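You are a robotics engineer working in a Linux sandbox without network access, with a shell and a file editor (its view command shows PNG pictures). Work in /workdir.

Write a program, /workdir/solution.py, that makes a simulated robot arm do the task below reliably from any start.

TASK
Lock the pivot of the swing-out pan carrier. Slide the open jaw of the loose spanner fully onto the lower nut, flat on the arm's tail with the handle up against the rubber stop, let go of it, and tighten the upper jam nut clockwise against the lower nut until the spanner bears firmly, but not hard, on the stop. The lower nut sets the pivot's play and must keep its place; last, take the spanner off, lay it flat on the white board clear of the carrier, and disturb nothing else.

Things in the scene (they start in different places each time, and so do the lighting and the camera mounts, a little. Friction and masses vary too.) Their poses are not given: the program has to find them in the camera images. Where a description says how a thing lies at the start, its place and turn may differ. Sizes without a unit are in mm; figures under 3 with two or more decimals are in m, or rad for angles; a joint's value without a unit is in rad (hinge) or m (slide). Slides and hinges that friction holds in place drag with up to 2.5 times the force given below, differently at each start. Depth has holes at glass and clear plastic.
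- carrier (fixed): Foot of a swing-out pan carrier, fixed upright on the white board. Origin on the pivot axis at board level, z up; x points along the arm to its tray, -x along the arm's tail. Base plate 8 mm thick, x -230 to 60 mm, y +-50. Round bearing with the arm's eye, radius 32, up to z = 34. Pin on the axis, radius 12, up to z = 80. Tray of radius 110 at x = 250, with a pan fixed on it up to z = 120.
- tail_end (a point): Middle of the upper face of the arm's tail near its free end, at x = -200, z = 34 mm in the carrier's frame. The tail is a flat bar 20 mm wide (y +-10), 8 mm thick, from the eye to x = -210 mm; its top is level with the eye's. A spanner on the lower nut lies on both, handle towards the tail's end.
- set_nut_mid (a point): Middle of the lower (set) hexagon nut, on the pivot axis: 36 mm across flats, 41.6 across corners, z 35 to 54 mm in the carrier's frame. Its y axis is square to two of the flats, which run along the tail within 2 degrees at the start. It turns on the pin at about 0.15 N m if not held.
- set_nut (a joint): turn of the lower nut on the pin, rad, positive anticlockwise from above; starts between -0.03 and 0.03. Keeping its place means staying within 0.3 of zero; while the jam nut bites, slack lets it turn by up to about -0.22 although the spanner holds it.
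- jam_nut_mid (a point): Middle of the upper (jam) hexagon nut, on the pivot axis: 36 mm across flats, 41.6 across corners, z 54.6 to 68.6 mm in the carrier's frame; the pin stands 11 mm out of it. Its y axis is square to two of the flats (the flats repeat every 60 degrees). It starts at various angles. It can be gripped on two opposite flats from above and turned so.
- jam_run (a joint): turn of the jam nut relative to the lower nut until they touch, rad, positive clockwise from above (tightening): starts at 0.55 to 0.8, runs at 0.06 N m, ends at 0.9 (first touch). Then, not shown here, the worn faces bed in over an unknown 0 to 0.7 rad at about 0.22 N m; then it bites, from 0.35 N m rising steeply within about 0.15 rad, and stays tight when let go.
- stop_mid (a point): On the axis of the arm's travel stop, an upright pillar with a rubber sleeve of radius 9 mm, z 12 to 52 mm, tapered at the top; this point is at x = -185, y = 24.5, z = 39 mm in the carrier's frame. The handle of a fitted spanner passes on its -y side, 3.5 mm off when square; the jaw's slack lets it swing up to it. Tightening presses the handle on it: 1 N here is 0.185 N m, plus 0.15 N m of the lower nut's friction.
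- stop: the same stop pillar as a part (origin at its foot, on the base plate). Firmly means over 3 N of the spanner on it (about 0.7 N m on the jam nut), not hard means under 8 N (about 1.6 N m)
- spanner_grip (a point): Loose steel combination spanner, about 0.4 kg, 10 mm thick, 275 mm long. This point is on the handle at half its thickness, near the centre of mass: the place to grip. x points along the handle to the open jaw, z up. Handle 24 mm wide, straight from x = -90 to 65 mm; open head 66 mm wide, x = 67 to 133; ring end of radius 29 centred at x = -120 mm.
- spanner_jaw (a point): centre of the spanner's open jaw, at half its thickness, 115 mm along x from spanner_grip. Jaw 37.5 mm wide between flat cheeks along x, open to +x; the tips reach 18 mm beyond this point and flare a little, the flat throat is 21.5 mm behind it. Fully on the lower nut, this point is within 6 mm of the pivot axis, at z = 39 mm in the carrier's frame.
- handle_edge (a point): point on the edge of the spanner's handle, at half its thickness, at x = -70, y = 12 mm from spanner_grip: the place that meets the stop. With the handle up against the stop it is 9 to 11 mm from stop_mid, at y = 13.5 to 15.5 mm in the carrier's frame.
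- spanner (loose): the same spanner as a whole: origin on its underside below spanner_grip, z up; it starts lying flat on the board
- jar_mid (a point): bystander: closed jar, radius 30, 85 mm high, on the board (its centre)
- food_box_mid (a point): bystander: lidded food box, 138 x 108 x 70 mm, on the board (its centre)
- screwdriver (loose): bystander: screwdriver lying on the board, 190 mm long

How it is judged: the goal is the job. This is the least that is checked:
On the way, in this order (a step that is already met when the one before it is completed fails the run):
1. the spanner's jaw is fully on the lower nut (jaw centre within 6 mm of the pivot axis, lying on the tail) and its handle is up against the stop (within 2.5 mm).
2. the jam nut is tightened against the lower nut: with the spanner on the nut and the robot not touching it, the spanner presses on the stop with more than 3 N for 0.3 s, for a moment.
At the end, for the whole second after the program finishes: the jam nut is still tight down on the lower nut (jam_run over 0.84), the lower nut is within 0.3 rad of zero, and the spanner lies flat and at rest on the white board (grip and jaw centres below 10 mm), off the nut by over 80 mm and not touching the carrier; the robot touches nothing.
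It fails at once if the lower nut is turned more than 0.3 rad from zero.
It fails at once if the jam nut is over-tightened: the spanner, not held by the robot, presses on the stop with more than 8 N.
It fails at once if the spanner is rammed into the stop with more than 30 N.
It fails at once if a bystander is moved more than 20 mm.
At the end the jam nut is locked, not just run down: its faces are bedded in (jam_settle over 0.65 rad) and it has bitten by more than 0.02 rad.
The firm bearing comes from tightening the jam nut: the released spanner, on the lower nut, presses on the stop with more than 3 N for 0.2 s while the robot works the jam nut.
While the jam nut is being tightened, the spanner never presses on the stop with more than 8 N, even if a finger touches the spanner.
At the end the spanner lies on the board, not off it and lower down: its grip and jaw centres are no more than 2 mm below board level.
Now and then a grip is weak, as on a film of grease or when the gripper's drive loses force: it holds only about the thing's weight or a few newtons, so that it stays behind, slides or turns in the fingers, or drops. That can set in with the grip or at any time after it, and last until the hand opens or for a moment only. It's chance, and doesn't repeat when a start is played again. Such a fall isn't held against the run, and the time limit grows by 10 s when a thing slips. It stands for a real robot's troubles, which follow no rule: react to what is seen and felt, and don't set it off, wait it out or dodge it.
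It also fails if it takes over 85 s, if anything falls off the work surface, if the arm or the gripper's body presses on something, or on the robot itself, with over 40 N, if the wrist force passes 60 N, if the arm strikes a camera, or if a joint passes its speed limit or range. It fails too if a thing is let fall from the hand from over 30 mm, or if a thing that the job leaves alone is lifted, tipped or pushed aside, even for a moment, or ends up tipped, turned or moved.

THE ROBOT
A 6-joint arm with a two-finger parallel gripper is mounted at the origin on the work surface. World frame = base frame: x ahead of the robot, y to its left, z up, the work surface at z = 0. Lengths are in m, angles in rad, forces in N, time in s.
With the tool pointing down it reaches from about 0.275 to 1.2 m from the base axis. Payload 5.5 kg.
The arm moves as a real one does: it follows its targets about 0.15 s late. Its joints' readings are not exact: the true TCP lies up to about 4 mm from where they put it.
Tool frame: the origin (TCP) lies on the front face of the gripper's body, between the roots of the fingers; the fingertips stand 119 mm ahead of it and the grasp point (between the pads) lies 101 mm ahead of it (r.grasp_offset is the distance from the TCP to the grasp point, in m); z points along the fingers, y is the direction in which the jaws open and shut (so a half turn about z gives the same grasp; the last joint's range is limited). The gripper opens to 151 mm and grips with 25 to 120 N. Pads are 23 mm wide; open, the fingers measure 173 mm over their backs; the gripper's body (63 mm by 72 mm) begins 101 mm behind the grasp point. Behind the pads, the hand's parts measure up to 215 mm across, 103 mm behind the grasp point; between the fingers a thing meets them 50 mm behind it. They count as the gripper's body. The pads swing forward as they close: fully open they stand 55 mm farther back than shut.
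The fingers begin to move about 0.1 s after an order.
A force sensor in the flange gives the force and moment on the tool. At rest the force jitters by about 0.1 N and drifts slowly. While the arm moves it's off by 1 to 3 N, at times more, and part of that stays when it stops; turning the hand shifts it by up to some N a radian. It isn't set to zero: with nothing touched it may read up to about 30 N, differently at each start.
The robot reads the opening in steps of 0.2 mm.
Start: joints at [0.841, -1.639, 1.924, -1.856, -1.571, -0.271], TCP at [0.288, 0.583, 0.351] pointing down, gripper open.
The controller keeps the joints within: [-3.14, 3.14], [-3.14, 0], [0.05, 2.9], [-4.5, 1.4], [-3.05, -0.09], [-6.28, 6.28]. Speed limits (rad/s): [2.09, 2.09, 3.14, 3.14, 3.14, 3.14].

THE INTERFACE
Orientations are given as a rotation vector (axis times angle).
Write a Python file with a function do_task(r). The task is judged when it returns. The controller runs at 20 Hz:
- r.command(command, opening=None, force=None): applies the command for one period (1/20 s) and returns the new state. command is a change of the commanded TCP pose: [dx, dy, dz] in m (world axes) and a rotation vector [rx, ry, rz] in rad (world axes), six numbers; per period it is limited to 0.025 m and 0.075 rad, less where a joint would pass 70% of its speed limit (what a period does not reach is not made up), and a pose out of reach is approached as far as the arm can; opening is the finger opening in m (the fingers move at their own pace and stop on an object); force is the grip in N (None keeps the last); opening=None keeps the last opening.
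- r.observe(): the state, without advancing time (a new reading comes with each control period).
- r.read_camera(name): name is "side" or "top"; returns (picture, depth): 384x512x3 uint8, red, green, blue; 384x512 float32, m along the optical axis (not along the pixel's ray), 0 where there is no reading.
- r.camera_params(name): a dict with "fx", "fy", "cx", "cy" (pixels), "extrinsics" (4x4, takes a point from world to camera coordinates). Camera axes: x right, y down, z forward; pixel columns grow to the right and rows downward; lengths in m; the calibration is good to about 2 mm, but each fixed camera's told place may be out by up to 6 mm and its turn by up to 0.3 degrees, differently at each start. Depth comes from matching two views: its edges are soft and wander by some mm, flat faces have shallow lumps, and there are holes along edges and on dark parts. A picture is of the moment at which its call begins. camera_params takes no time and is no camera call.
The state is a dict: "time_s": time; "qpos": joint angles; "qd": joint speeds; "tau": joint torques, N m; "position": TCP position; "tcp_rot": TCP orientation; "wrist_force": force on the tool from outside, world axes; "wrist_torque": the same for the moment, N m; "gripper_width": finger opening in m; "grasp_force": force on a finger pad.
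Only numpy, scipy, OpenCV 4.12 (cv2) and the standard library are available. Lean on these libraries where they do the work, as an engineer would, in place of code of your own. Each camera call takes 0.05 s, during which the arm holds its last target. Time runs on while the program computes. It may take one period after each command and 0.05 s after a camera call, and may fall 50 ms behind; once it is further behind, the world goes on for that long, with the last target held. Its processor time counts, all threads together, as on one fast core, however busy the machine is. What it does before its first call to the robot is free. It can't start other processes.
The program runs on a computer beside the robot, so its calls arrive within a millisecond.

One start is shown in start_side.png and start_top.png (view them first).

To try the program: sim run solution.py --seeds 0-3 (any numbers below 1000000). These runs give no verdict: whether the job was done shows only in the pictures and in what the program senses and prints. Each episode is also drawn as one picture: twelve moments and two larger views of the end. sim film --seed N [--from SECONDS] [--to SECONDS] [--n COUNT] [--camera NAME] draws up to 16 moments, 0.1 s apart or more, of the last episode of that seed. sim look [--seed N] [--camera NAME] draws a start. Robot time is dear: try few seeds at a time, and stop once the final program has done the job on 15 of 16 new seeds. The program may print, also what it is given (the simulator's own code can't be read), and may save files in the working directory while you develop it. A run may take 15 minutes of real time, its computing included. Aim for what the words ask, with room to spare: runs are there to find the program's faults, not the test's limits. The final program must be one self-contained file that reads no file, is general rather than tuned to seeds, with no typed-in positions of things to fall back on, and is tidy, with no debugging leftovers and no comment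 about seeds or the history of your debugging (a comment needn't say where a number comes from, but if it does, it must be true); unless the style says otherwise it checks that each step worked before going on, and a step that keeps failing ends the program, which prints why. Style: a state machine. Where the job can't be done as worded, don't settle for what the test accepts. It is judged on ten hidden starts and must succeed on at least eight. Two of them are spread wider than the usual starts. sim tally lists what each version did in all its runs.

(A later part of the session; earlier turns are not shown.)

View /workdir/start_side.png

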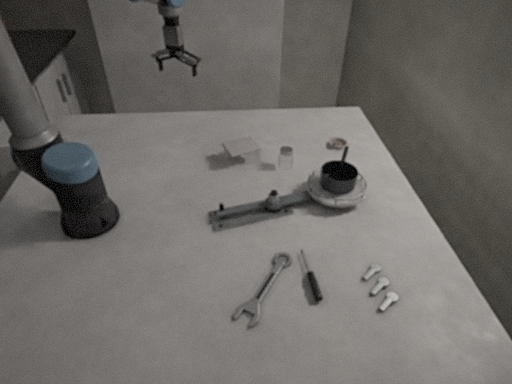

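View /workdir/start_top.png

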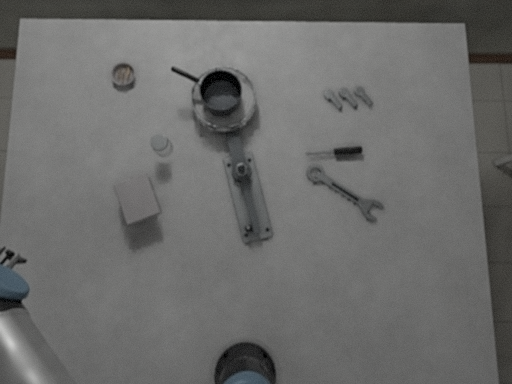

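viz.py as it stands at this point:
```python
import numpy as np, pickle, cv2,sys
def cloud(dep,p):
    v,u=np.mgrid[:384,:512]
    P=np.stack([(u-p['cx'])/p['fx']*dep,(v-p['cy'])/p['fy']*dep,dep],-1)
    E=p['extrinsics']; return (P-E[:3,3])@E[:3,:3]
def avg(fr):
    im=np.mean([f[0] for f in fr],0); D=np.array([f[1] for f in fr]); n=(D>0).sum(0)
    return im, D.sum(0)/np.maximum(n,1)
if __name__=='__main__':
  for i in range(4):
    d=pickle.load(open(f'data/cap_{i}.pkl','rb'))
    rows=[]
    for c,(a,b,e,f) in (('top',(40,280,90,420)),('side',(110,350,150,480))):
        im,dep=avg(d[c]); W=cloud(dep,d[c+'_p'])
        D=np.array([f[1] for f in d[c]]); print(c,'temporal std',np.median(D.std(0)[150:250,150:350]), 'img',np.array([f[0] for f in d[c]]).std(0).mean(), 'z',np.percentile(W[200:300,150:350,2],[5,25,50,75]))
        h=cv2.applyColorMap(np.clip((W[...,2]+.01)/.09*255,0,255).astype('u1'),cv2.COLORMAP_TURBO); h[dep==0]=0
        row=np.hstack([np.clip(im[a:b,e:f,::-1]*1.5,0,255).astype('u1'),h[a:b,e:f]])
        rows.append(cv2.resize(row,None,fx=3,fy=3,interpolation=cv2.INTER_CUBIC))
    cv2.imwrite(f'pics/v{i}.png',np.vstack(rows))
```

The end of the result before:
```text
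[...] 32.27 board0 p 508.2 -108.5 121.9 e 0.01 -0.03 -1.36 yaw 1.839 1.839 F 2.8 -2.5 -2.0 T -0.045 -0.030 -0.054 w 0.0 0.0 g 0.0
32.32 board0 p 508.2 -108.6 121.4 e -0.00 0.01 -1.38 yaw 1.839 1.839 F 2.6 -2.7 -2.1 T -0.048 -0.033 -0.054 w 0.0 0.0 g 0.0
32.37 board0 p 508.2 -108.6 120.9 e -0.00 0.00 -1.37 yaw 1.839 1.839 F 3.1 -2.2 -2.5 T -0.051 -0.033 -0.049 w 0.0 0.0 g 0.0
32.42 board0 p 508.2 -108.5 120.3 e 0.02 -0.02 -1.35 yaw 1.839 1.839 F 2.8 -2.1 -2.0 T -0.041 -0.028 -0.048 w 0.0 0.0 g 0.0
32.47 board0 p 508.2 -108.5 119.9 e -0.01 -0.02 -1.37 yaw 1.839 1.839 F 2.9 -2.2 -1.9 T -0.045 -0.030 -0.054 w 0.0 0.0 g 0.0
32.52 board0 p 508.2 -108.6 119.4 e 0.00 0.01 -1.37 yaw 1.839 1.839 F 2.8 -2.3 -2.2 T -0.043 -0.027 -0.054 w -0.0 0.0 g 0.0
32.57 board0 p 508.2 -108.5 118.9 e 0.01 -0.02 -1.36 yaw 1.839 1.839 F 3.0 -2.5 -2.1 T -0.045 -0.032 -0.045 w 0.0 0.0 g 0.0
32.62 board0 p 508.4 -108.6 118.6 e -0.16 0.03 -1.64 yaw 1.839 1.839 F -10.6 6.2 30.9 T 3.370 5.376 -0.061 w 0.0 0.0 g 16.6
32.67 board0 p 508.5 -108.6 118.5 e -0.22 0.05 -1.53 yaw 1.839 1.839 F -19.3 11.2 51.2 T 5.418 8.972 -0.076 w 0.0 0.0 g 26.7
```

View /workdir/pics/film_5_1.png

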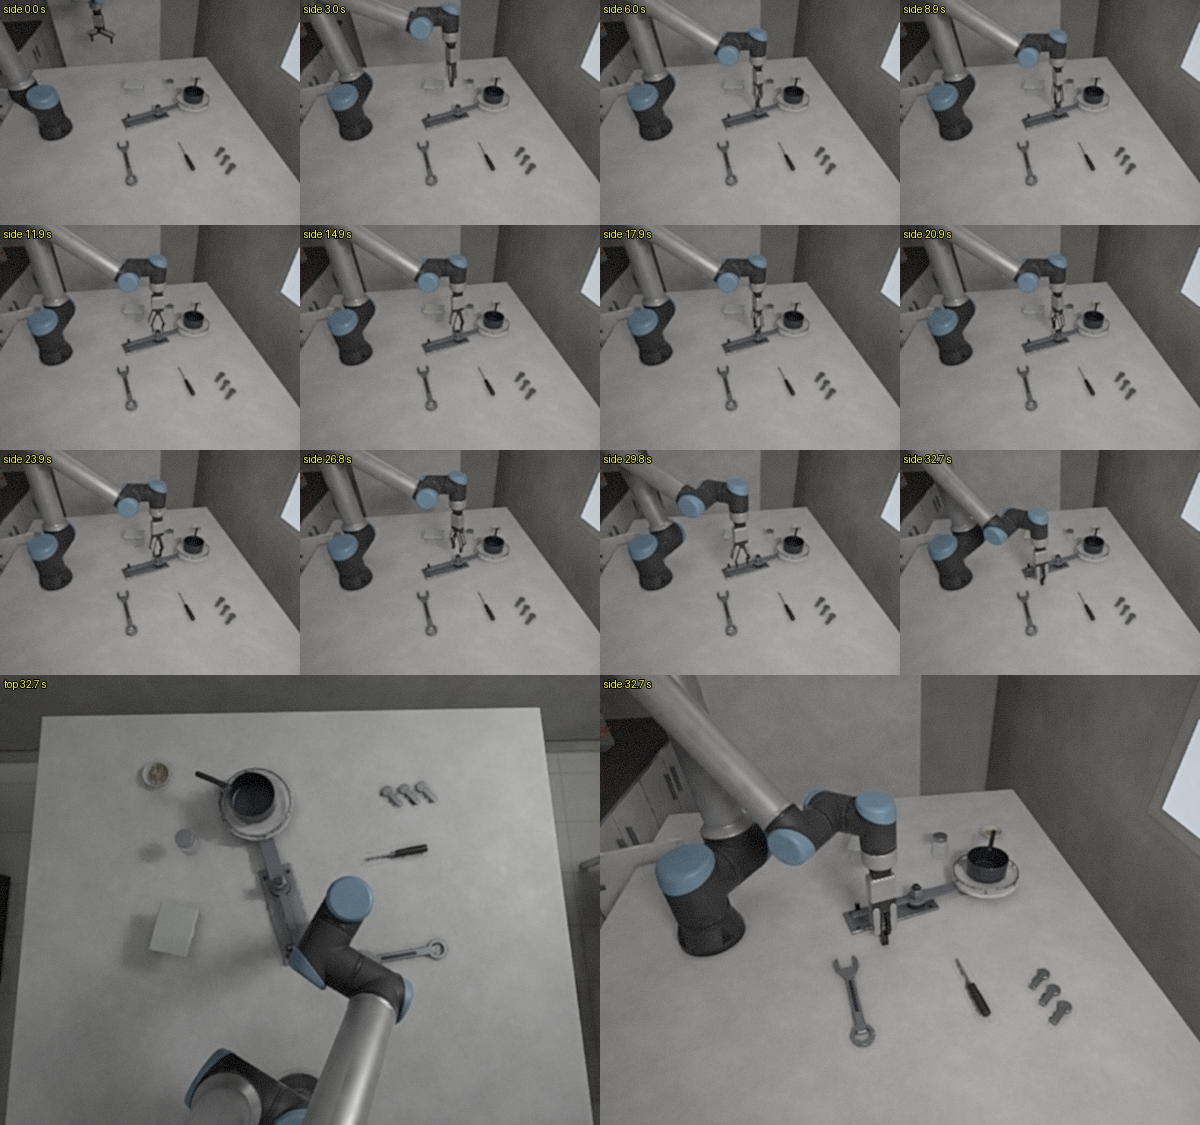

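```bash
cd /workdir; cat > solution.py <<'E'
"""Lock the pivot of the swing-out pan carrier.

The cameras give the layout to some millimetres; everything finer is found by touch.
Lengths are in m, angles in rad, forces in N. The state machine is the class Job.
"""
import cv2
import numpy as np
from scipy.optimize import least_squares
from scipy.spatial.transform import Rotation

DT = 0.05
UP = np.array([0.0, 0.0, 1.0])

# Parts, in the carrier's or the spanner's own frame.
TAIL_TOP = 0.034
JAM_TOP = 0.0686
PIN_TOP = 0.080
PIN_WIDTH = 0.024
NUT_FLATS = 0.036
NUT_CORNERS = 0.0416
SPANNER_THICKNESS = 0.010
HANDLE_WIDTH = 0.024
GRIP_TO_JAW = 0.115
JAW_TO_STOP = 0.185
STOP_SWING = -0.019         # turn of a fitted spanner from square to the stop

# Hand.
TIP_AHEAD = 0.119           # shut fingertips ahead of the TCP
FINGER_LINK = 0.080         # radius of the arc on which the pads swing
SENSOR_LEVER = 0.39         # moment at the sensor per newton sideways on the fingertips
SIDE_STIFFNESS = 5300.0     # N/m, sideways at the fingertips
YAW_RANGE = 4.3

# Choices.
HANDLE_OPENING = 0.048
NUT_OPENING = 0.052
LIGHT_GRIP = 25.0
SPANNER_GRIP = 80.0
NUT_GRIP = 60.0
TIP_CLEARANCE = 0.002       # fingertips above the spanner's underside
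NUT_TIP_HEIGHT = 0.0575     # fingertips on the jam nut, clear of the lower nut
STAND_OFF = 0.038           # jaw centre to pivot when the jaw is clear of the nuts
LOCK_TORQUE = 1.28          # N m; firm is over 0.7 plus drag, hard is over 1.6
MAX_TRIES = 4

# Map of the board.
CELL = 0.008
MAP_ORIGIN = np.array([0.10, -0.76])
MAP_SHAPE = (140, 190)
MAP_XY = MAP_ORIGIN + CELL * np.moveaxis(np.indices(MAP_SHAPE), 0, -1)


class Failure(Exception):
    """The job cannot go on."""


# ---------------------------------------------------------------- geometry

def heading(yaw):
    return np.array([np.cos(yaw), np.sin(yaw), 0.0])


def wrap(angle, period=2 * np.pi):
    return (angle + period / 2) % period - period / 2


def attitude(angles):
    """Rotation for (yaw, pitch, roll)."""
    return Rotation.from_euler("ZYX", angles)


def in_plan(points, pose):
    """x and y of points in the frame of a planar pose (x, y, yaw)."""
    c, s = np.cos(pose[2]), np.sin(pose[2])
    dx, dy = points[..., 0] - pose[0], points[..., 1] - pose[1]
    return c * dx + s * dy, c * dy - s * dx


def tip_rise(opening):
    """How much farther back the fingertips stand than when shut."""
    return FINGER_LINK - np.sqrt(FINGER_LINK ** 2 - (opening / 2) ** 2)


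# Outlines are signed distances: negative inside.
def bar(x, y, x0, x1, half_width):
    return np.maximum(np.maximum(x0 - x, x - x1), np.abs(y) - half_width)


def disc(x, y, radius):
    return np.hypot(x, y) - radius


def hexagon(x, y):
    """A nut whose y axis is square to two of its flats."""
    return np.maximum(np.abs(y), 0.866 * np.abs(x) + 0.5 * np.abs(y)) - NUT_FLATS / 2


def spanner_outline(x, y):
    handle = bar(x, y, -0.110, 0.075, HANDLE_WIDTH / 2)
    ring = np.abs(disc(x + 0.120, y, 0.0235)) - 0.0055
    head = np.maximum(bar(x, y, 0.060, 0.133, 0.033), 0.74 * np.abs(y) - 0.67 * (x - 0.051))
    head = np.maximum(head, -bar(x, y, 0.0935, 0.2, 0.01875))
    return np.minimum(np.minimum(handle, ring), head)


def arm_outline(x, y):
    return np.minimum(bar(x, y, -0.210, 0.0, 0.010), bar(x, y, 0.0, 0.150, 0.021))


# Solids of the carrier: bottom, top, outline.
CARRIER = (
    (0.000, 0.008, lambda x, y: bar(x, y, -0.230, 0.060, 0.050)),
    (0.008, TAIL_TOP, lambda x, y: disc(x, y, 0.032)),
    (0.026, TAIL_TOP, arm_outline),
    (0.012, 0.050, lambda x, y: disc(x + JAW_TO_STOP, y - 0.0245, 0.008)),
    (TAIL_TOP, 0.052, lambda x, y: disc(x - 0.250, y, 0.110)),
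    (TAIL_TOP, JAM_TOP, lambda x, y: disc(x, y, 0.019)),
    (JAM_TOP, PIN_TOP, lambda x, y: disc(x, y, PIN_WIDTH / 2)),
)


def cover(distance):
    """Share of a blurred depth pixel that an outline covers."""
    return 0.5 - 0.5 * np.tanh(distance / 0.003)


# ---------------------------------------------------------------- vision

class Camera:
    """A fixed depth camera, levelled on the board and shifted to agree with the arm."""

    def __init__(self, r, name):
        self.r, self.name = r, name
        p = r.camera_params(name)
        depth = self.depth(8)
        v, u = np.indices(depth.shape)
        rays = np.dstack([(u - p["cx"]) / p["fx"], (v - p["cy"]) / p["fy"], np.ones(depth.shape)])
        extrinsics = np.asarray(p["extrinsics"])
        self.rays = rays @ extrinsics[:3, :3]
        self.eye = -extrinsics[:3, 3] @ extrinsics[:3, :3]
        self.level(self.points(depth)[::4, ::4].reshape(-1, 3))
        self.scene = self.points(depth)
        self.background = self.scene[..., 2].copy()

    def depth(self, frames):
        """Mean depth of some frames, NaN in the holes."""
        stack = np.array([self.r.read_camera(self.name)[1] for _ in range(frames)])
        count = (stack > 0).sum(0)
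        return np.where(2 * count > frames, stack.sum(0) / np.maximum(count, 1), np.nan)

    def points(self, depth):
        return self.eye + self.rays * depth[..., None]

    def level(self, points):
        points = points[(np.abs(points[:, 2]) < 0.025) & (np.hypot(*points[:, :2].T) < 1.1)]
        basis = np.c_[points[:, :2], np.ones(len(points))]
        keep = np.ones(len(points), bool)
        for tolerance in (0.008, 0.005, 0.003, 0.003):
            plane = np.linalg.lstsq(basis[keep], points[keep, 2], rcond=None)[0]
            keep = np.abs(basis @ plane - points[:, 2]) < tolerance
        self.rays = self.rays @ Rotation.from_rotvec([-plane[1], plane[0], 0]).as_matrix().T
        self.eye[2] -= plane @ [self.eye[0], self.eye[1], 1]

    def shift(self, offset):
        self.eye[:2] += offset
        self.scene[..., :2] += offset

    def on_plane(self, mask, z):
        rays = self.rays[mask]
        return self.eye + rays * ((z - self.eye[2]) / rays[:, 2:])

    def forget_spanner(self, pose):
        """Make the background the scene without the spanner."""
        near = spanner_outline(*in_plan(self.scene, pose)) < 0.015
        self.background[near & (self.background < 0.018)] = 0.0

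    def new_points(self, frames):
        """Points that stand in front of the background."""
        points = self.points(self.depth(frames))
        z = cv2.blur(points[..., 2], (2, 2), anchor=(0, 0))
        new = (z > np.nan_to_num(self.background) + 0.005) & (z > 0.004) & (z < 0.30)
        return points[cv2.morphologyEx(new.astype(np.uint8), cv2.MORPH_OPEN, np.ones((2, 2))) > 0]


def height_map(points):
    """Highest point in each cell of the map; -1 where there is none."""
    points = points[np.isfinite(points[..., 2])]
    cells = np.rint((points[:, :2] - MAP_ORIGIN) / CELL).astype(int)
    inside = ((cells >= 0) & (cells < MAP_SHAPE)).all(1)
    heights = np.full(MAP_SHAPE, -1.0, np.float32)
    np.maximum.at(heights, tuple(cells[inside].T), points[inside, 2])
    return heights


def match_outline(occupied, outline, radius, rim):
    """Planar pose at which an outline, with an empty rim, best matches a map."""
    n = int(radius / CELL)
    padded = cv2.copyMakeBorder(occupied.astype(np.float32), n, n, n, n, cv2.BORDER_CONSTANT)
    cells = CELL * np.moveaxis(np.mgrid[-n:n + 1, -n:n + 1], 0, -1)
    matches = []
    for yaw in np.arange(-np.pi, np.pi, 0.08):
        distance = outline(*in_plan(cells, (0, 0, yaw)))
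        template = np.select([distance < 0.003, distance < rim], [1.0, -0.5]).astype(np.float32)
        _, score, _, (j, i) = cv2.minMaxLoc(cv2.matchTemplate(padded, template, cv2.TM_CCORR))
        matches.append((score, *MAP_XY[i, j], yaw))
    return np.array(max(matches)[1:])


def fit_solids(camera, mask, solids, pose):
    """Planar pose at which upright solids best explain the heights seen, and the misfit."""
    slices = sorted(((z, outline) for bottom, top, outline in solids
                     for z in np.arange(top, bottom + 0.001, -0.006)), key=lambda s: s[0])
    slices = [(z, outline, camera.on_plane(mask, z)) for z, outline in slices]
    seen = camera.scene[mask][:, 2]

    def residual(q):
        height = 0.0
        for z, outline, points in slices:
            height = height + (z - height) * cover(outline(*in_plan(points, q)))
        return height - seen

    fit = least_squares(residual, pose, loss="soft_l1", f_scale=0.004, x_scale=[1, 1, 5],
                        max_nfev=15, ftol=1e-4)
    return fit.x, np.mean(np.abs(fit.fun))


def fit_carrier(camera, pose):
    x, y = in_plan(camera.scene, pose)
    rim = (np.abs(disc(x - 0.250, y, 0.115)) < 0.02) & (camera.scene[..., 2] < 0.065)
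    return fit_solids(camera, (bar(x, y, -0.25, 0.12, 0.065) < 0) | rim, CARRIER, pose)


def find_carrier(camera, heights):
    def outline(x, y):
        return np.minimum(arm_outline(x + 0.075, y), disc(x - 0.175, y, 0.110))

    pose = match_outline((heights > 0.022) & (heights < 0.15), outline, 0.33, 0.04)
    pose[:2] -= 0.075 * heading(pose[2])[:2]
    return fit_carrier(camera, fit_carrier(camera, pose)[0])


def find_jam_nut_yaw(camera, carrier):
    """Yaw of the jam nut, from the sixfold ripple in the heights around its rim."""
    mask = disc(*in_plan(camera.scene, carrier), 0.034) < 0
    points = camera.on_plane(mask, JAM_TOP - 0.004)[:, :2]
    share = np.clip((camera.scene[mask][:, 2] - 0.050) / (JAM_TOP - 0.050), 0, 1)
    offset = (points - np.average(points, 0, share)) @ [1, 1j]
    weight = np.exp(-((np.abs(offset) - 0.019) / 0.005) ** 2)
    smooth = share - cover(np.abs(offset) - 0.019)
    return np.angle(np.sum(weight * smooth * np.exp(6j * np.angle(offset)))) / 6


class Spanner:
    """Pose of the spanner: the middle of its grip point, and (yaw, pitch, roll)."""

    def __init__(self, position, angles):
        self.position, self.angles = np.array(position, float), np.array(angles, float)

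    @property
    def plan(self):
        return np.array([*self.position[:2], self.angles[0]])

    @property
    def tilt(self):
        return np.hypot(self.angles[1], self.angles[2] / 3)

    def point(self, x):
        return self.position + attitude(self.angles).apply([x, 0, 0])

    def local(self, points):
        return (points - self.position) @ attitude(self.angles).as_matrix()


def fit_spanner(points, guess):
    """Fit the spanner to points near a guess; None unless both ends and the handle show."""
    points = points[bar(*in_plan(points, guess.plan), -0.185, 0.170, 0.055) < 0]
    if len(points) < 80:
        return None

    def misfit(q):
        x, y, z = Spanner(q[:3], q[3:]).local(points).T
        return np.maximum(spanner_outline(x, y) + 0.002, 0), z - 0.004

    q = np.r_[guess.position, guess.angles]
    for scale in (0.010, 0.003):
        q = least_squares(lambda p: np.r_[np.concatenate(misfit(p)), 0.02 * p[5]], q,
                          loss="cauchy", f_scale=scale, x_scale=[1, 1, 1, 10, 10, 40],
                          max_nfev=15, ftol=1e-4).x
    spanner = Spanner(q[:3], q[3:])
    x = spanner.local(points)[np.hypot(*misfit(q)) < 0.007, 0]
    counts = np.histogram(x, [-0.150, -0.120, -0.090, 0.065, 0.100, 0.135])[0]
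    return spanner if counts.min() >= 5 and len(x) > 0.5 * len(points) else None


def find_spanner(points):
    """Search points for the spanner, wherever it lies."""
    if len(points) < 80:
        return None
    x, y, yaw = match_outline(height_map(points) > 0, spanner_outline, 0.17, 0.025)
    along, across = in_plan(points, (x, y, yaw))
    on = spanner_outline(along, across) < 0.004
    if on.sum() < 40:
        return None
    slope, top = np.polyfit(along[on], points[on, 2], 1)
    return fit_spanner(points, Spanner([x, y, top - 0.004], [yaw, -np.arctan(slope), 0]))


# ---------------------------------------------------------------- arm

class Arm:
    """Moves the point between the shut fingertips; level angles mean pointing down."""

    FLIP = Rotation.from_euler("x", np.pi)

    def __init__(self, r):
        self.r = r
        self.state = r.observe()
        self.target = self.tip
        self.angles = (Rotation.from_rotvec(self.state["tcp_rot"]) * self.FLIP).as_euler("ZYX")
        self.zero = self.reading()

    @property
    def tip(self):
        turn = Rotation.from_rotvec(self.state["tcp_rot"])
        return self.state["position"] + turn.apply(TIP_AHEAD * UP)

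    @property
    def yaw(self):
        return self.angles[0]

    @property
    def true_yaw(self):
        x = Rotation.from_rotvec(self.state["tcp_rot"]).apply([1, 0, 0])
        return self.yaw + wrap(np.arctan2(x[1], x[0]) - self.yaw)

    @property
    def width(self):
        return self.state["gripper_width"]

    @property
    def force(self):
        return (self.reading() - self.zero)[:3]

    @property
    def moment(self):
        return (self.reading() - self.zero)[3:]

    @property
    def side_force(self):
        """Level force at the fingertips, from the moments, which are the quieter signal."""
        return np.cross(UP, self.moment) / SENSOR_LEVER

    def reading(self):
        return np.r_[self.state["wrist_force"], self.state["wrist_torque"]]

    def nearest_yaw(self, yaw, period, around=None):
        """The equivalent of a yaw that takes the least turning within the wrist's range."""
        options = yaw + period * np.arange(-12, 13)
        options = options[np.abs(options) < YAW_RANGE]
        return options[np.argmin(np.abs(options - (self.yaw if around is None else around)))]

    def step(self, shift=(0, 0, 0), turn=(0, 0, 0), opening=None, force=None):
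        before, after = attitude(self.angles), attitude(self.angles + turn)
        swing = TIP_AHEAD * (after.apply(UP) - before.apply(UP))
        command = np.r_[shift + swing, (after * before.inv()).as_rotvec()]
        self.state = self.r.command(command, opening=opening, force=force)
        self.target, self.angles = self.target + shift, self.angles + turn

    def wait(self, seconds):
        for _ in range(round(seconds / DT)):
            self.step()

    def settle(self):
        """Let the arm catch up with its target."""
        for _ in range(10):
            if np.linalg.norm(self.tip - self.target) < 0.0004 and abs(self.true_yaw - self.yaw) < 0.004:
                break
            self.step()

    def tare(self):
        self.settle()
        readings = []
        for _ in range(3):
            self.step()
            readings.append(self.reading())
        self.zero = np.mean(readings, 0)

    def move(self, target, angles=None, speed=0.45, abort=None):
        """Smooth straight move. False if abort() cut it short."""
        shift = target - self.target
        turn = np.zeros(3) if angles is None else angles - self.angles
        distance, angle = np.linalg.norm(shift), np.linalg.norm(turn)
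        seconds = max(1.3 * distance / speed, 1.3 * angle / 1.35, np.sqrt(distance / 0.35),
                      np.sqrt(angle / 1.5), DT)
        phase = (np.arange(np.ceil(seconds / DT)) + 0.5) / np.ceil(seconds / DT)
        pace = np.sin(np.pi / 2 * np.minimum(1, np.minimum(phase, 1 - phase) / 0.3))
        for share in pace / pace.sum():
            self.step(share * shift, share * turn)
            if abort and abort():
                return False
        return True

    def move_to_height(self, z, **options):
        return self.move(np.array([*self.target[:2], z]), **options)

    def lower_to_contact(self, lowest, speed=0.006, threshold=2.0):
        """Height of the first contact, at which the hand stays; None if there is none."""
        self.tare()
        while self.target[2] > lowest:
            self.step(-speed * DT * UP)
            if self.force[2] > threshold:
                z = self.tip[2]
                self.step((z + 0.001 - self.target[2]) * UP)
                self.step(-0.0007 * UP)
                return z
        return None

    def set_opening(self, opening):
        self.step(opening=opening)
        for _ in range(25):
            if abs(self.width - opening) < 0.001:
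                break
            self.step()

    def close_centred(self, size, rate=0.03):
        """Close lightly on a thing of about a size, giving way sideways so as not to push it."""
        across = heading(self.yaw + np.pi / 2)
        opening, widths = self.width, []
        for _ in range(60):
            opening = max(opening - rate * DT, size - 0.008)
            push = self.side_force @ across
            self.step(0.25 * push / SIDE_STIFFNESS * across, opening=opening, force=LIGHT_GRIP)
            widths.append(self.width)
            if len(widths) > 6 and np.ptp(widths[-4:]) < 0.0005 and abs(push) < 1.0:
                break
        return self.width

    def squeeze(self, force):
        self.step(opening=0.0, force=force)
        self.wait(0.25)


# ---------------------------------------------------------------- the job

class Job:
    """State machine: each state is a method that checks its work and returns the next state."""

    def __init__(self, r):
        self.r = r
        self.arm = Arm(r)
        self.cameras = []
        self.obstacles = None       # height map without the spanner
        self.carrier = None         # x, y, yaw
        self.board = 0.0            # the arm's reading of board level
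        self.nut_yaw = None
        self.spanner = None         # where the spanner was last seen or left
        self.hold_yaw = 0.0         # the hand's yaw less the held spanner's
        self.hold_shift = 0.0       # the spanner's grip point ahead of the fingers
        self.locked = False
        self.setbacks = {}

    def run(self):
        state = self.survey
        while state:
            print(f"{self.r.observe()['time_s']:5.1f} s  {state.__name__}")
            state = state()

    def retry(self, reason, state):
        """Go to a recovery state, unless the same thing keeps going wrong."""
        print("         " + reason)
        self.setbacks[reason] = self.setbacks.get(reason, 0) + 1
        if self.setbacks[reason] >= MAX_TRIES:
            raise Failure(f"{reason} ({MAX_TRIES} times)")
        return state

    # ----- helpers

    def at_pivot(self, height):
        return np.array([*self.carrier[:2], self.board + height])

    @property
    def held_yaw(self):
        return self.arm.yaw - self.hold_yaw

    def dropped(self):
        return self.arm.width < HANDLE_WIDTH - 0.005

    def travel(self, target, angles, carrying=False):
        """Rise over all that is in the way and cross to above a target. False on a drop."""
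        arm = self.arm
        start, end = np.r_[arm.target[:2], arm.yaw], np.r_[target[:2], angles[0]]
        cells = self.obstacles > 0.02
        swept = np.zeros(cells.sum(), bool)
        for pose in np.linspace(start, end, 25):
            swept |= bar(*in_plan(MAP_XY[cells], pose), *((-0.18, 0.18, 0.06) if carrying
                                                          else (-0.04, 0.04, 0.07))) < 0
        height = self.board + self.obstacles[cells][swept].max(initial=0.02) + 0.025
        abort = self.dropped if carrying else None
        if arm.target[2] < height and not arm.move_to_height(height, abort=abort):
            return False
        return arm.move(np.array([*target[:2], max(height, target[2])]), np.array(angles), abort=abort)

    def loose_points(self, cameras, frames):
        """Points of whatever is neither background nor hand."""
        points = np.vstack([camera.new_points(frames) for camera in cameras])
        x, y, z = ((points - self.arm.tip + self.board * UP) @ attitude(self.arm.angles).as_matrix()).T
        hand = (z > -0.008) & (bar(x, y, -0.030, 0.030, 0.11) < 0) | (z > 0.07)
        return points[~hand]

    def look_in_hand(self):
        """The spanner, if it is seen at about its place in the hand."""
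        arm = self.arm
        arm.settle()
        centre = arm.tip + (SPANNER_THICKNESS / 2 - TIP_CLEARANCE + tip_rise(HANDLE_WIDTH) - self.board) * UP
        seen = fit_spanner(self.loose_points(self.cameras, 2), Spanner(centre, [self.held_yaw, 0, 0]))
        if seen:
            self.hold_shift = (seen.position - centre) @ heading(self.held_yaw)
            print("DBG hand", (seen.position - centre) * 1e3, seen.angles - [self.held_yaw, 0, 0])
        return seen

    def is_on_nut(self, spanner, tolerance):
        jaw = spanner.point(GRIP_TO_JAW) - [*self.carrier[:2], TAIL_TOP + SPANNER_THICKNESS / 2]
        return np.linalg.norm(jaw) < tolerance and abs(wrap(spanner.angles[0] - self.carrier[2])) < 0.15

    def is_laid_down(self, spanner):
        ends = np.array([spanner.point(x) for x in np.linspace(-0.149, 0.133, 12)])
        x, y = in_plan(ends, self.carrier)
        gap = min(outline(x, y).min() for _, _, outline in CARRIER)
        return ends[:, 2].max() < 0.011 and gap > 0.045

    def free_place(self):
        """A clear planar pose on the board for the held spanner, close to the hand."""
        blocked = (self.obstacles > 0.007) | (self.obstacles < -0.02)
        room = CELL * cv2.distanceTransform((~blocked).astype(np.uint8), cv2.DIST_L2, 5)
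        tall = CELL * cv2.distanceTransform((self.obstacles < 0.04).astype(np.uint8), cv2.DIST_L2, 5)
        reach = np.linalg.norm(MAP_XY, axis=-1)
        usable = (tall > 0.10) & (reach > 0.40) & (reach < 0.90)
        way = np.linalg.norm(MAP_XY - self.arm.target[:2], axis=-1)
        options = []
        for turn in np.arange(-1.5, 1.6, 0.25):
            line = np.zeros((41, 41), np.uint8)
            ends = np.rint(20 + np.outer([-1, 1], heading(self.held_yaw + turn)[1::-1]) * 0.14 / CELL)
            cv2.line(line, *map(tuple, ends.astype(int).tolist()), 1)
            clear = cv2.erode(room, line)
            cost = way + 0.15 * abs(turn) + 8 * np.maximum(0.085 - clear, 0)
            cost[~usable | (clear < 0.05)] = np.inf
            cell = np.unravel_index(np.argmin(cost), MAP_SHAPE)
            options.append((cost[cell], *MAP_XY[cell], self.held_yaw + turn))
        if not np.isfinite(min(options)[0]):
            raise Failure("there is no free place on the board for the spanner")
        return np.array(min(options)[1:])

    def let_go(self):
        """Open the hand and raise it clear of what it held."""
        self.arm.set_opening(HANDLE_OPENING)
        self.arm.move_to_height(max(self.arm.target[2] + 0.02, self.board + PIN_TOP + 0.025))

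    # ----- states

    def survey(self):
        """Find the carrier, the jam nut's turn, the spanner and the obstacles."""
        top, side = self.cameras = [Camera(self.r, name) for name in ("top", "side")]
        self.carrier, misfit = find_carrier(top, height_map(top.scene))
        print("DBG carrier", self.carrier, misfit)
        if misfit > 0.006:
            return self.retry("the carrier was not found", self.survey)
        side.shift(self.carrier[:2] - fit_carrier(side, self.carrier)[0][:2])
        self.nut_yaw = find_jam_nut_yaw(top, self.carrier)

        z = top.scene[..., 2]
        low = (z > 0.005) & (cv2.dilate(np.nan_to_num(z), np.ones((3, 3))) < 0.018)
        off_carrier = bar(*in_plan(top.scene, self.carrier), -0.238, 0.068, 0.058) > 0
        self.spanner = find_spanner(top.scene[low & off_carrier])
        if self.spanner is None:
            return self.retry("the spanner was not found", self.survey)
        print("DBG spanner", self.spanner.position, self.spanner.angles)
        for camera in self.cameras:
            camera.forget_spanner(self.spanner.plan)
        self.map_obstacles()
        return self.feel_pin_height

    def map_obstacles(self):
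        """Heights of the things on the board; cells that no camera sees stay at -1."""
        maps = []
        for camera in self.cameras:
            points = np.dstack([camera.scene[..., :2], camera.background])
            maps.append(height_map(points[camera.background < 0.2]))
        self.obstacles = np.where(maps[0] > -1, maps[0], maps[1])

    def feel_pin_height(self):
        """Touch the top of the pin to learn the arm's error in height."""
        arm = self.arm
        arm.step(opening=0.0, force=LIGHT_GRIP)
        yaw = arm.nearest_yaw(self.carrier[2] + np.pi / 2, np.pi)
        self.travel(self.at_pivot(0.16), [yaw, 0, 0])
        arm.move(self.at_pivot(PIN_TOP + 0.006))
        z = arm.lower_to_contact(PIN_TOP - 0.007)
        if z is None:
            return self.retry("the pin was not felt", self.feel_pin_height)
        self.board = z - PIN_TOP
        print("DBG board", self.board)
        return self.feel_pin_centre

    def feel_pin_centre(self):
        """Centre the fingers on the pin both ways, and shift all that was seen to agree."""
        arm = self.arm
        arm.move_to_height(self.board + PIN_TOP + 0.003)
        arm.set_opening(NUT_OPENING)
        arm.move_to_height(self.board + JAM_TOP + 0.003)
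        for opening, turn in ((HANDLE_OPENING, -np.pi / 2), (HANDLE_OPENING, 0.0)):
            arm.tare()
            width = arm.close_centred(PIN_WIDTH)
            centre = arm.tip + arm.side_force / SIDE_STIFFNESS
            across = heading(arm.yaw + np.pi / 2)
            print("DBG pin", width, centre)
            arm.set_opening(opening)
            if abs(width - PIN_WIDTH) > 0.004:
                return self.retry("the pin was not between the fingers", self.feel_pin_height)
            arm.move(arm.target + ((centre - arm.target) @ across) * across, arm.angles + [turn, 0, 0])
        offset = arm.target[:2] - self.carrier[:2]
        print("DBG offset", offset)
        self.carrier[:2] += offset
        self.spanner.position[:2] += offset
        for camera in self.cameras:
            camera.shift(offset)
        self.map_obstacles()
        return self.pick_up

    def pick_up(self):
        """Grip the handle of the spanner where it lies, off the nut."""
        arm, spanner = self.arm, self.spanner
        yaw = arm.nearest_yaw(spanner.angles[0], np.pi)
        self.hold_yaw, self.hold_shift = yaw - spanner.angles[0], 0.0
        on_board = spanner.position[2] < 0.009 and spanner.tilt < 0.04
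        tilt = np.clip(spanner.angles[1:], -0.6, 0.6) * np.cos(self.hold_yaw) * (spanner.tilt > 0.04)
        normal = attitude([yaw, *tilt]).apply(UP)
        centre = spanner.position + self.board * UP
        if on_board:
            centre[2] = self.board + SPANNER_THICKNESS / 2
        grip = centre + (TIP_CLEARANCE - SPANNER_THICKNESS / 2 - tip_rise(HANDLE_WIDTH)) * normal
        arm.step(opening=HANDLE_OPENING, force=LIGHT_GRIP)
        self.travel(grip + 0.03 * normal, [yaw, *tilt])
        arm.move(grip + 0.014 * normal)
        arm.tare()
        if not arm.move(grip, speed=0.025 if on_board else 0.012, abort=lambda: arm.force[2] > 4):
            arm.step(arm.tip - arm.target + 0.004 * normal)
        elif on_board:
            z = arm.lower_to_contact(grip[2] - 0.010)
            print("DBG board touch", z, grip[2])
            if z is not None:
                arm.move_to_height(z + TIP_CLEARANCE + tip_rise(HANDLE_OPENING) - tip_rise(HANDLE_WIDTH))
        arm.step(opening=0.0, force=LIGHT_GRIP)
        arm.wait(0.3)
        arm.squeeze(SPANNER_GRIP)
        if abs(arm.width - HANDLE_WIDTH) > 0.004:
            return self.retry("the handle is not between the fingers", self.find_again)
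        return self.lift

    def lift(self):
        """Raise the spanner a little and see that it came along, square in the hand."""
        arm = self.arm
        arm.move(arm.target + 0.022 * UP, speed=0.08, abort=self.dropped)
        if np.any(arm.angles[1:]) and not self.dropped():
            arm.move(arm.target + 0.06 * UP, abort=self.dropped)
            arm.move(arm.target, arm.angles * [1, 0, 0], abort=self.dropped)
        if self.dropped():
            return self.retry("the spanner stayed behind", self.find_again)
        return self.lay_down if self.locked else self.bring_to_tail

    def bring_to_tail(self):
        """Set the spanner over the tail with its jaw just short of the nut."""
        arm = self.arm
        yaw = self.carrier[2] + 0.008
        hand_yaw = arm.nearest_yaw(yaw + self.hold_yaw, 2 * np.pi)
        rest = TAIL_TOP + TIP_CLEARANCE - tip_rise(HANDLE_WIDTH)
        target = self.at_pivot(rest) - (GRIP_TO_JAW + STAND_OFF) * heading(yaw)
        if not self.travel(target, [hand_yaw, 0, 0], carrying=True):
            return self.retry("the spanner fell", self.find_again)
        seen = self.look_in_hand()
        if self.dropped():
            return self.retry("the spanner fell", self.find_again)
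        if seen is None or seen.tilt > 0.06 or abs(self.hold_shift) > 0.012:
            return self.retry("the spanner has moved in the hand", self.lay_down)
        target -= self.hold_shift * heading(yaw)
        arm.move(target + 0.022 * UP)
        arm.tare()
        free = arm.move(target + 0.003 * UP, speed=0.03, abort=lambda: arm.force[2] > 3)
        z = arm.lower_to_contact(target[2] - 0.005) if free else None
        print("DBG tail", z, target[2])
        if self.dropped():
            return self.retry("the spanner fell", self.find_again)
        if z is None:
            return self.retry("the spanner did not come down flat on the tail", self.lay_down)
        arm.move_to_height(z + 0.0015)
        return self.slide_on

    def slide_on(self):
        """Push the jaw onto the lower nut until its throat touches, giving way sideways."""
        arm = self.arm
        along, across = heading(self.held_yaw), heading(self.held_yaw + np.pi / 2)

        def gap():
            return (self.at_pivot(0) - arm.tip) @ along - GRIP_TO_JAW - self.hold_shift

        arm.tare()
        while gap() > -0.008 and -arm.side_force @ along < 4.0 and not self.dropped():
            speed = 0.02 if 0.009 < gap() < 0.022 else 0.012
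            arm.step(speed * DT * along + 0.2 * (arm.side_force @ across) / SIDE_STIFFNESS * across)
        push, left = -arm.side_force @ along, gap()
        print("DBG seat", push, left)
        arm.move(arm.target + ((arm.tip - arm.target) @ along - max(push, 0) / SIDE_STIFFNESS) * along)
        if self.dropped():
            return self.retry("the spanner slid out of the hand", self.find_again)
        if left > 0.007:
            arm.move(arm.target - (STAND_OFF - left) * along, speed=0.05)
            return self.retry("the jaw caught on the nut", self.slide_on)
        if push < 4.0:
            return self.retry("the spanner slid in the fingers", self.find_again)
        self.hold_shift += left + push / SIDE_STIFFNESS
        return self.swing_to_stop

    def swing_to_stop(self):
        """Turn the spanner about the nut until the handle meets the stop, and set it down."""
        arm = self.arm
        reach = GRIP_TO_JAW + self.hold_shift
        across = heading(self.held_yaw + np.pi / 2)

        def swing(angle):
            side = arm.side_force @ across
            on_stop = (arm.moment[2] - reach * side) / JAW_TO_STOP
            on_jaw = side + on_stop
            arm.step((0.2 * on_jaw / SIDE_STIFFNESS - reach * angle) * across, (angle, 0, 0))
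            return on_stop

        arm.wait(0.15)
        touched = False
        while not touched and wrap(self.held_yaw - self.carrier[2]) > STOP_SWING - 0.04:
            touched = swing(-0.025 * DT) > 2.5
        for _ in range(12):
            if swing(0.02 * DT) < 1.5:
                break
        print("DBG swing", touched, wrap(self.held_yaw - self.carrier[2]))
        arm.lower_to_contact(arm.target[2] - 0.004, speed=0.004)
        self.spanner = Spanner(self.at_pivot(TAIL_TOP + SPANNER_THICKNESS / 2 - self.board)
                               - GRIP_TO_JAW * heading(self.held_yaw), [self.held_yaw, 0, 0])
        if not touched:
            return self.retry("the handle did not meet the stop", self.find_again)
        self.let_go()
        return self.check_fit

    def check_fit(self):
        """See that the spanner was left lying on the nut."""
        self.arm.settle()
        seen = fit_spanner(self.loose_points(self.cameras, 3), self.spanner)
        if seen:
            print("DBG fit", (seen.position - self.spanner.position) * 1e3, seen.angles - self.spanner.angles)
        if seen is None or not self.is_on_nut(seen, 0.007):
            return self.retry("the spanner is not on the nut", self.find_again)
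        return self.grip_nut

    def grip_nut(self):
        """Take the jam nut by two flats."""
        arm = self.arm
        yaw = arm.nearest_yaw(self.nut_yaw, np.pi / 3, around=arm.yaw + 0.4)
        target = self.at_pivot(NUT_TIP_HEIGHT - tip_rise(NUT_FLATS))
        arm.step(opening=NUT_OPENING, force=LIGHT_GRIP)
        self.travel(target, [yaw, 0, 0])
        arm.move(target, speed=0.15)
        arm.tare()
        width = arm.close_centred(NUT_FLATS)
        print("DBG nut", width, arm.moment)
        if abs(width - NUT_FLATS) > 0.0025:
            askew = np.pi / 6 - np.arccos(min(width / NUT_CORNERS, 1))
            self.nut_yaw = yaw + np.copysign(askew, arm.moment[2])
            arm.set_opening(NUT_OPENING)
            return self.retry("the jam nut is not held by its flats", self.grip_nut)
        arm.squeeze(NUT_GRIP)
        return self.tighten

    def tighten(self):
        """Turn clockwise, ever slower as the torque rises, and hold the locking torque."""
        arm = self.arm
        start, narrowest, held = arm.yaw, arm.width, 0.0
        while held < 0.6:
            torque = arm.moment[2]
            narrowest = min(narrowest, arm.width)
            if arm.width > narrowest + 0.0015 or start - arm.yaw > 1.9:
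                break
            held = held + DT if torque > LOCK_TORQUE - 0.08 else 0.0
            speed = np.clip(0.35 * (LOCK_TORQUE - torque), -0.1, 0.35)
            arm.step(turn=(-speed * DT, 0, 0))
        print("DBG tight", start - arm.yaw, arm.moment, arm.width, narrowest)
        self.locked = held >= 0.6
        self.nut_yaw = arm.true_yaw + np.pi / 6 - np.arccos(min(arm.width / NUT_CORNERS, 1))
        for _ in range(15):
            if arm.moment[2] < 0.5:
                break
            arm.step(turn=(0.15 * DT, 0, 0))
        arm.set_opening(NUT_OPENING)
        if not self.locked:
            return self.retry("the fingers slipped round the jam nut", self.grip_nut)
        return self.retake

    def retake(self):
        """Grip the spanner where it lies on the nut, without pushing it."""
        arm, spanner = self.arm, self.spanner
        yaw = arm.nearest_yaw(spanner.angles[0], np.pi)
        self.hold_yaw, self.hold_shift = yaw - spanner.angles[0], 0.0
        target = np.array([*spanner.position[:2], self.board + TAIL_TOP + TIP_CLEARANCE - tip_rise(HANDLE_WIDTH)])
        arm.step(opening=HANDLE_OPENING, force=LIGHT_GRIP)
        self.travel(target, [yaw, 0, 0])
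        arm.move(target, speed=0.2)
        arm.tare()
        if abs(arm.close_centred(HANDLE_WIDTH) - HANDLE_WIDTH) > 0.004:
            return self.retry("the handle is not between the fingers", self.find_again)
        arm.squeeze(SPANNER_GRIP)
        if self.locked:
            return self.slide_off
        arm.move(arm.target + 0.001 * UP)
        return self.slide_on

    def slide_off(self):
        """Draw the jaw straight back off the nut."""
        arm = self.arm
        along, across = heading(self.held_yaw), heading(self.held_yaw + np.pi / 2)
        arm.move(arm.target + 0.001 * UP)
        while (self.at_pivot(0) - arm.target) @ along < GRIP_TO_JAW + STAND_OFF:
            if np.linalg.norm(arm.force) > 25 or self.dropped():
                return self.retry("the spanner did not slide off", self.find_again)
            arm.step(-0.03 * DT * along + 0.2 * (arm.side_force @ across) / SIDE_STIFFNESS * across)
        arm.move(arm.target - 0.002 * across)
        if self.look_in_hand() is None or self.hold_shift > 0.008:
            return self.retry("the spanner did not slide off", self.find_again)
        return self.lift

    def lay_down(self):
        """Put the spanner flat on a free part of the board."""
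        arm = self.arm
        x, y, yaw = self.free_place()
        target = np.array([x, y, self.board + TIP_CLEARANCE - tip_rise(HANDLE_WIDTH)])
        if not self.travel(target, [yaw + self.hold_yaw, 0, 0], carrying=True):
            return self.retry("the spanner fell", self.find_again)
        arm.move(target + 0.006 * UP, speed=0.12, abort=self.dropped)
        z = arm.lower_to_contact(target[2] - 0.006)
        print("DBG lay", z, target[2])
        return self.find_again

    def find_again(self):
        """Let go, look where the spanner lies, and go on from there."""
        self.let_go()
        self.arm.settle()
        self.spanner = find_spanner(self.loose_points(self.cameras, 3))
        if self.spanner is None:
            return self.retry("the spanner is not in sight", self.stand_aside)
        print("DBG found", self.spanner.position, self.spanner.angles)
        if self.is_on_nut(self.spanner, STAND_OFF - 0.006):
            return self.retake
        if self.locked and self.is_laid_down(self.spanner):
            return None
        return self.pick_up

    def stand_aside(self):
        """Swing the arm out of the cameras' way."""
        arm = self.arm
        bearing = np.arctan2(arm.target[1], arm.target[0])
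        bearing += 0.6 if bearing < 0.5 else -0.6
        self.travel(0.45 * heading(bearing) + 0.25 * UP, [arm.yaw, 0, 0])
        return self.find_again


def do_task(r):
    try:
        Job(r).run()
        print("Done: the pivot is locked and the spanner lies on the board.")
    except Failure as failure:
        print(f"Stopped: {failure}.")
E
cat > t2.py <<'E'
from solution import *
import pickle,time
np.set_printoptions(precision=4,suppress=True)
class R:
    def __init__(s,d): s.d=d; s.i=0
    def observe(s): return s.d['obs']
    def camera_params(s,n): return s.d[n+'_p']
    def read_camera(s,n): s.i+=1; return s.d[n][s.i%8]
ims=[]
for i in range(4):
    r=R(pickle.load(open(f'data/cap_{i}.pkl','rb'))); j=Job(r); t=time.process_time(); j.survey(); print('cpu',time.process_time()-t,'nut',wrap(j.nut_yaw-j.carrier[2],np.pi/3),'side',fit_carrier(j.cameras[1],j.carrier))
    for c in j.cameras:
        p=c.new_points(2); p=p[p[:,2]<.1]; s=find_spanner(p); print(len(p),s and (s.position,s.angles))
    j.arm.target=j.at_pivot(.05)-.15*heading(j.carrier[2]); j.arm.angles[0]=j.carrier[2]; pl=j.free_place(); print(pl)
    h=cv2.applyColorMap(np.clip(j.obstacles/.06*255+30,0,255).astype('u1'),cv2.COLORMAP_TURBO); h[j.obstacles<-.02]=0; h[spanner_outline(*in_plan(MAP_XY,pl))<0.002]=255
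    ims.append(cv2.resize(h[::-1,::-1],None,fx=4,fy=4,interpolation=0))
cv2.imwrite('pics/map.png',np.vstack([np.hstack(ims[:2]),np.hstack(ims[2:])]))
E
OMP_NUM_THREADS=1 python3 t2.py
cat > wrap.py <<'E'

import pickle as _pk, os as _os, sys as _sys
class _L:
    def __init__(s,r): s.r=r; s.log=[]; s.cam=[]; s.job=None; s.w=0
    def observe(s): return s.r.observe()
    def camera_params(s,n): return s.r.camera_params(n)
    def read_camera(s,n):
        f=s.r.read_camera(n); s.cam.append((s.r.observe()['time_s'],n,f[1],f[0] if len(s.cam)%8==0 else None)); return f
    def command(s,c,opening=None,force=None):
        o=s.r.command(c,opening=opening,force=force); a=s.job.arm
        if opening is not None: s.w=opening
        fr=_sys._getframe(); names=[]
        while fr and fr.f_code.co_name not in('run','do_task'): names.append(fr.f_code.co_name); fr=fr.f_back
        s.log.append(dict(o,tag=names[-1],sub=names[-2],cp=a.target+c[:3],yaw=a.yaw+c[5],zero=a.zero,cw=s.w)); return o
def do_task(r):
    np.set_printoptions(precision=4,suppress=True)
    l=_L(r); l.job=Job(l)
    try: _main(l.job); print('DONE',r.observe()['time_s'])
    except Failure as e: print('STOPPED',e)
    finally:
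        n='%.0f_%.0f'%tuple(l.job.cameras[0].scene[0,0,:2]*0+np.abs(r.camera_params('top')['extrinsics'][:2,3])*1e4) if False else '%05d'%(abs(r.camera_params('top')['extrinsics'][0,3])*1e6)
        _pk.dump(dict(log=l.log,cam=l.cam,p={c:r.camera_params(c) for c in('top','side')},carrier=l.job.carrier,board=l.job.board),open('data/run_%s.pkl'%n,'wb')); print('LOG',n)
def _main(j): j.run()
E
cat > cal.py <<'E'
def _main(j):
    j.survey(); j.feel_pin_height(); j.feel_pin_centre(); a=j.arm
    q=j.at_pivot(0.003)+rotc(j)
    j.travel(q,[a.yaw,0,0]); a.move(q)
    for w in (0.001,.024,.036,.048,.07):
        a.set_opening(w); z=a.lower_to_contact(-.03); print(w,z,tip_rise(w)); a.move_to_height(z+.002)
def rotc(j): return -.15*heading(j.carrier[2])-.12*heading(j.carrier[2]+np.pi/2)
E
cat > show.py <<'E'
import pickle,sys,numpy as np
from scipy.spatial.transform import Rotation
D=pickle.load(open('data/run_%s.pkl'%sys.argv[1],'rb'));L=D['log']; t0,t1=float(sys.argv[2]),float(sys.argv[3]); k=int(sys.argv[4]) if len(sys.argv)>4 else 1
f=lambda a,s,fm:' '.join(fm%(x*s) for x in a)
c=D['carrier']; C=Rotation.from_euler('z',-c[2]).as_matrix(); O=np.array([c[0],c[1],D['board']])
for o in [o for o in L if t0<=o['time_s']<=t1][::k]:
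    R=Rotation.from_rotvec(o['tcp_rot']).as_matrix(); tip=o['position']+R[:,2]*.119; z=o['zero']
    print('%5.2f %s.%s p %s e %s y %.3f F %s T %s w %.1f g %.0f'%(o['time_s'],o['tag'][:7],o['sub'][:5],f(C@(tip-O),1e3,'%.1f'),f(C@(o['cp']-tip),1e3,'%.1f'),np.arctan2(R[1,0],R[0,0])-c[2],f(C@(o['wrist_force']-z[:3]),1,'%.1f'),f(C@(o['wrist_torque']-z[3:]),1,'%.2f'),o['gripper_width']*1e3,o['grasp_force']))
E
```

View /workdir/pics/map.png

```text
DBG carrier [0.6301 0.0721 0.0495] 0.0023405083165612644
DBG spanner [0.5401 0.2752 0.0048] [-2.641  -0.0033  0.0031]
cpu 0.67110263 nut -0.4165733017820157 side (array([0.6303, 0.0721, 0.0405]), np.float64(0.0023659698858518826))
0 None
0 None
[ 0.484  -0.072   0.0495]
DBG carrier [ 0.6284 -0.0932 -0.2944] 0.002352776604876646
DBG spanner [0.5064 0.1851 0.0055] [ 0.8674 -0.0007 -0.0014]
cpu 0.6195772499999999 nut 0.1852507367990267 side (array([ 0.6285, -0.0933, -0.2945]), np.float64(0.002471940085242018))
0 None
0 None
[ 0.508   0.088  -0.2944]
DBG carrier [0.6232 0.0475 0.2685] 0.0021940061190188656
DBG spanner [ 0.4099 -0.2878  0.0055] [ 1.7232 -0.0001  0.0049]
cpu 0.5888066140000001 nut 0.10629538165797847 side (array([0.6233, 0.0476, 0.2636]), np.float64(0.0026001560129348088))
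0 None
0 None
[0.428  0.136  0.2685]
DBG carrier [ 0.6388 -0.0468 -0.2461] 0.002371848122516903
DBG spanner [0.5875 0.3542 0.0053] [ 1.897  -0.0016  0.0166]
cpu 0.6046974110000001 nut 0.07197241865792559 side (array([ 0.6389, -0.0469, -0.2482]), np.float64(0.002280312967833981))
0 None
0 None
[ 0.524   0.128  -0.2461]
```

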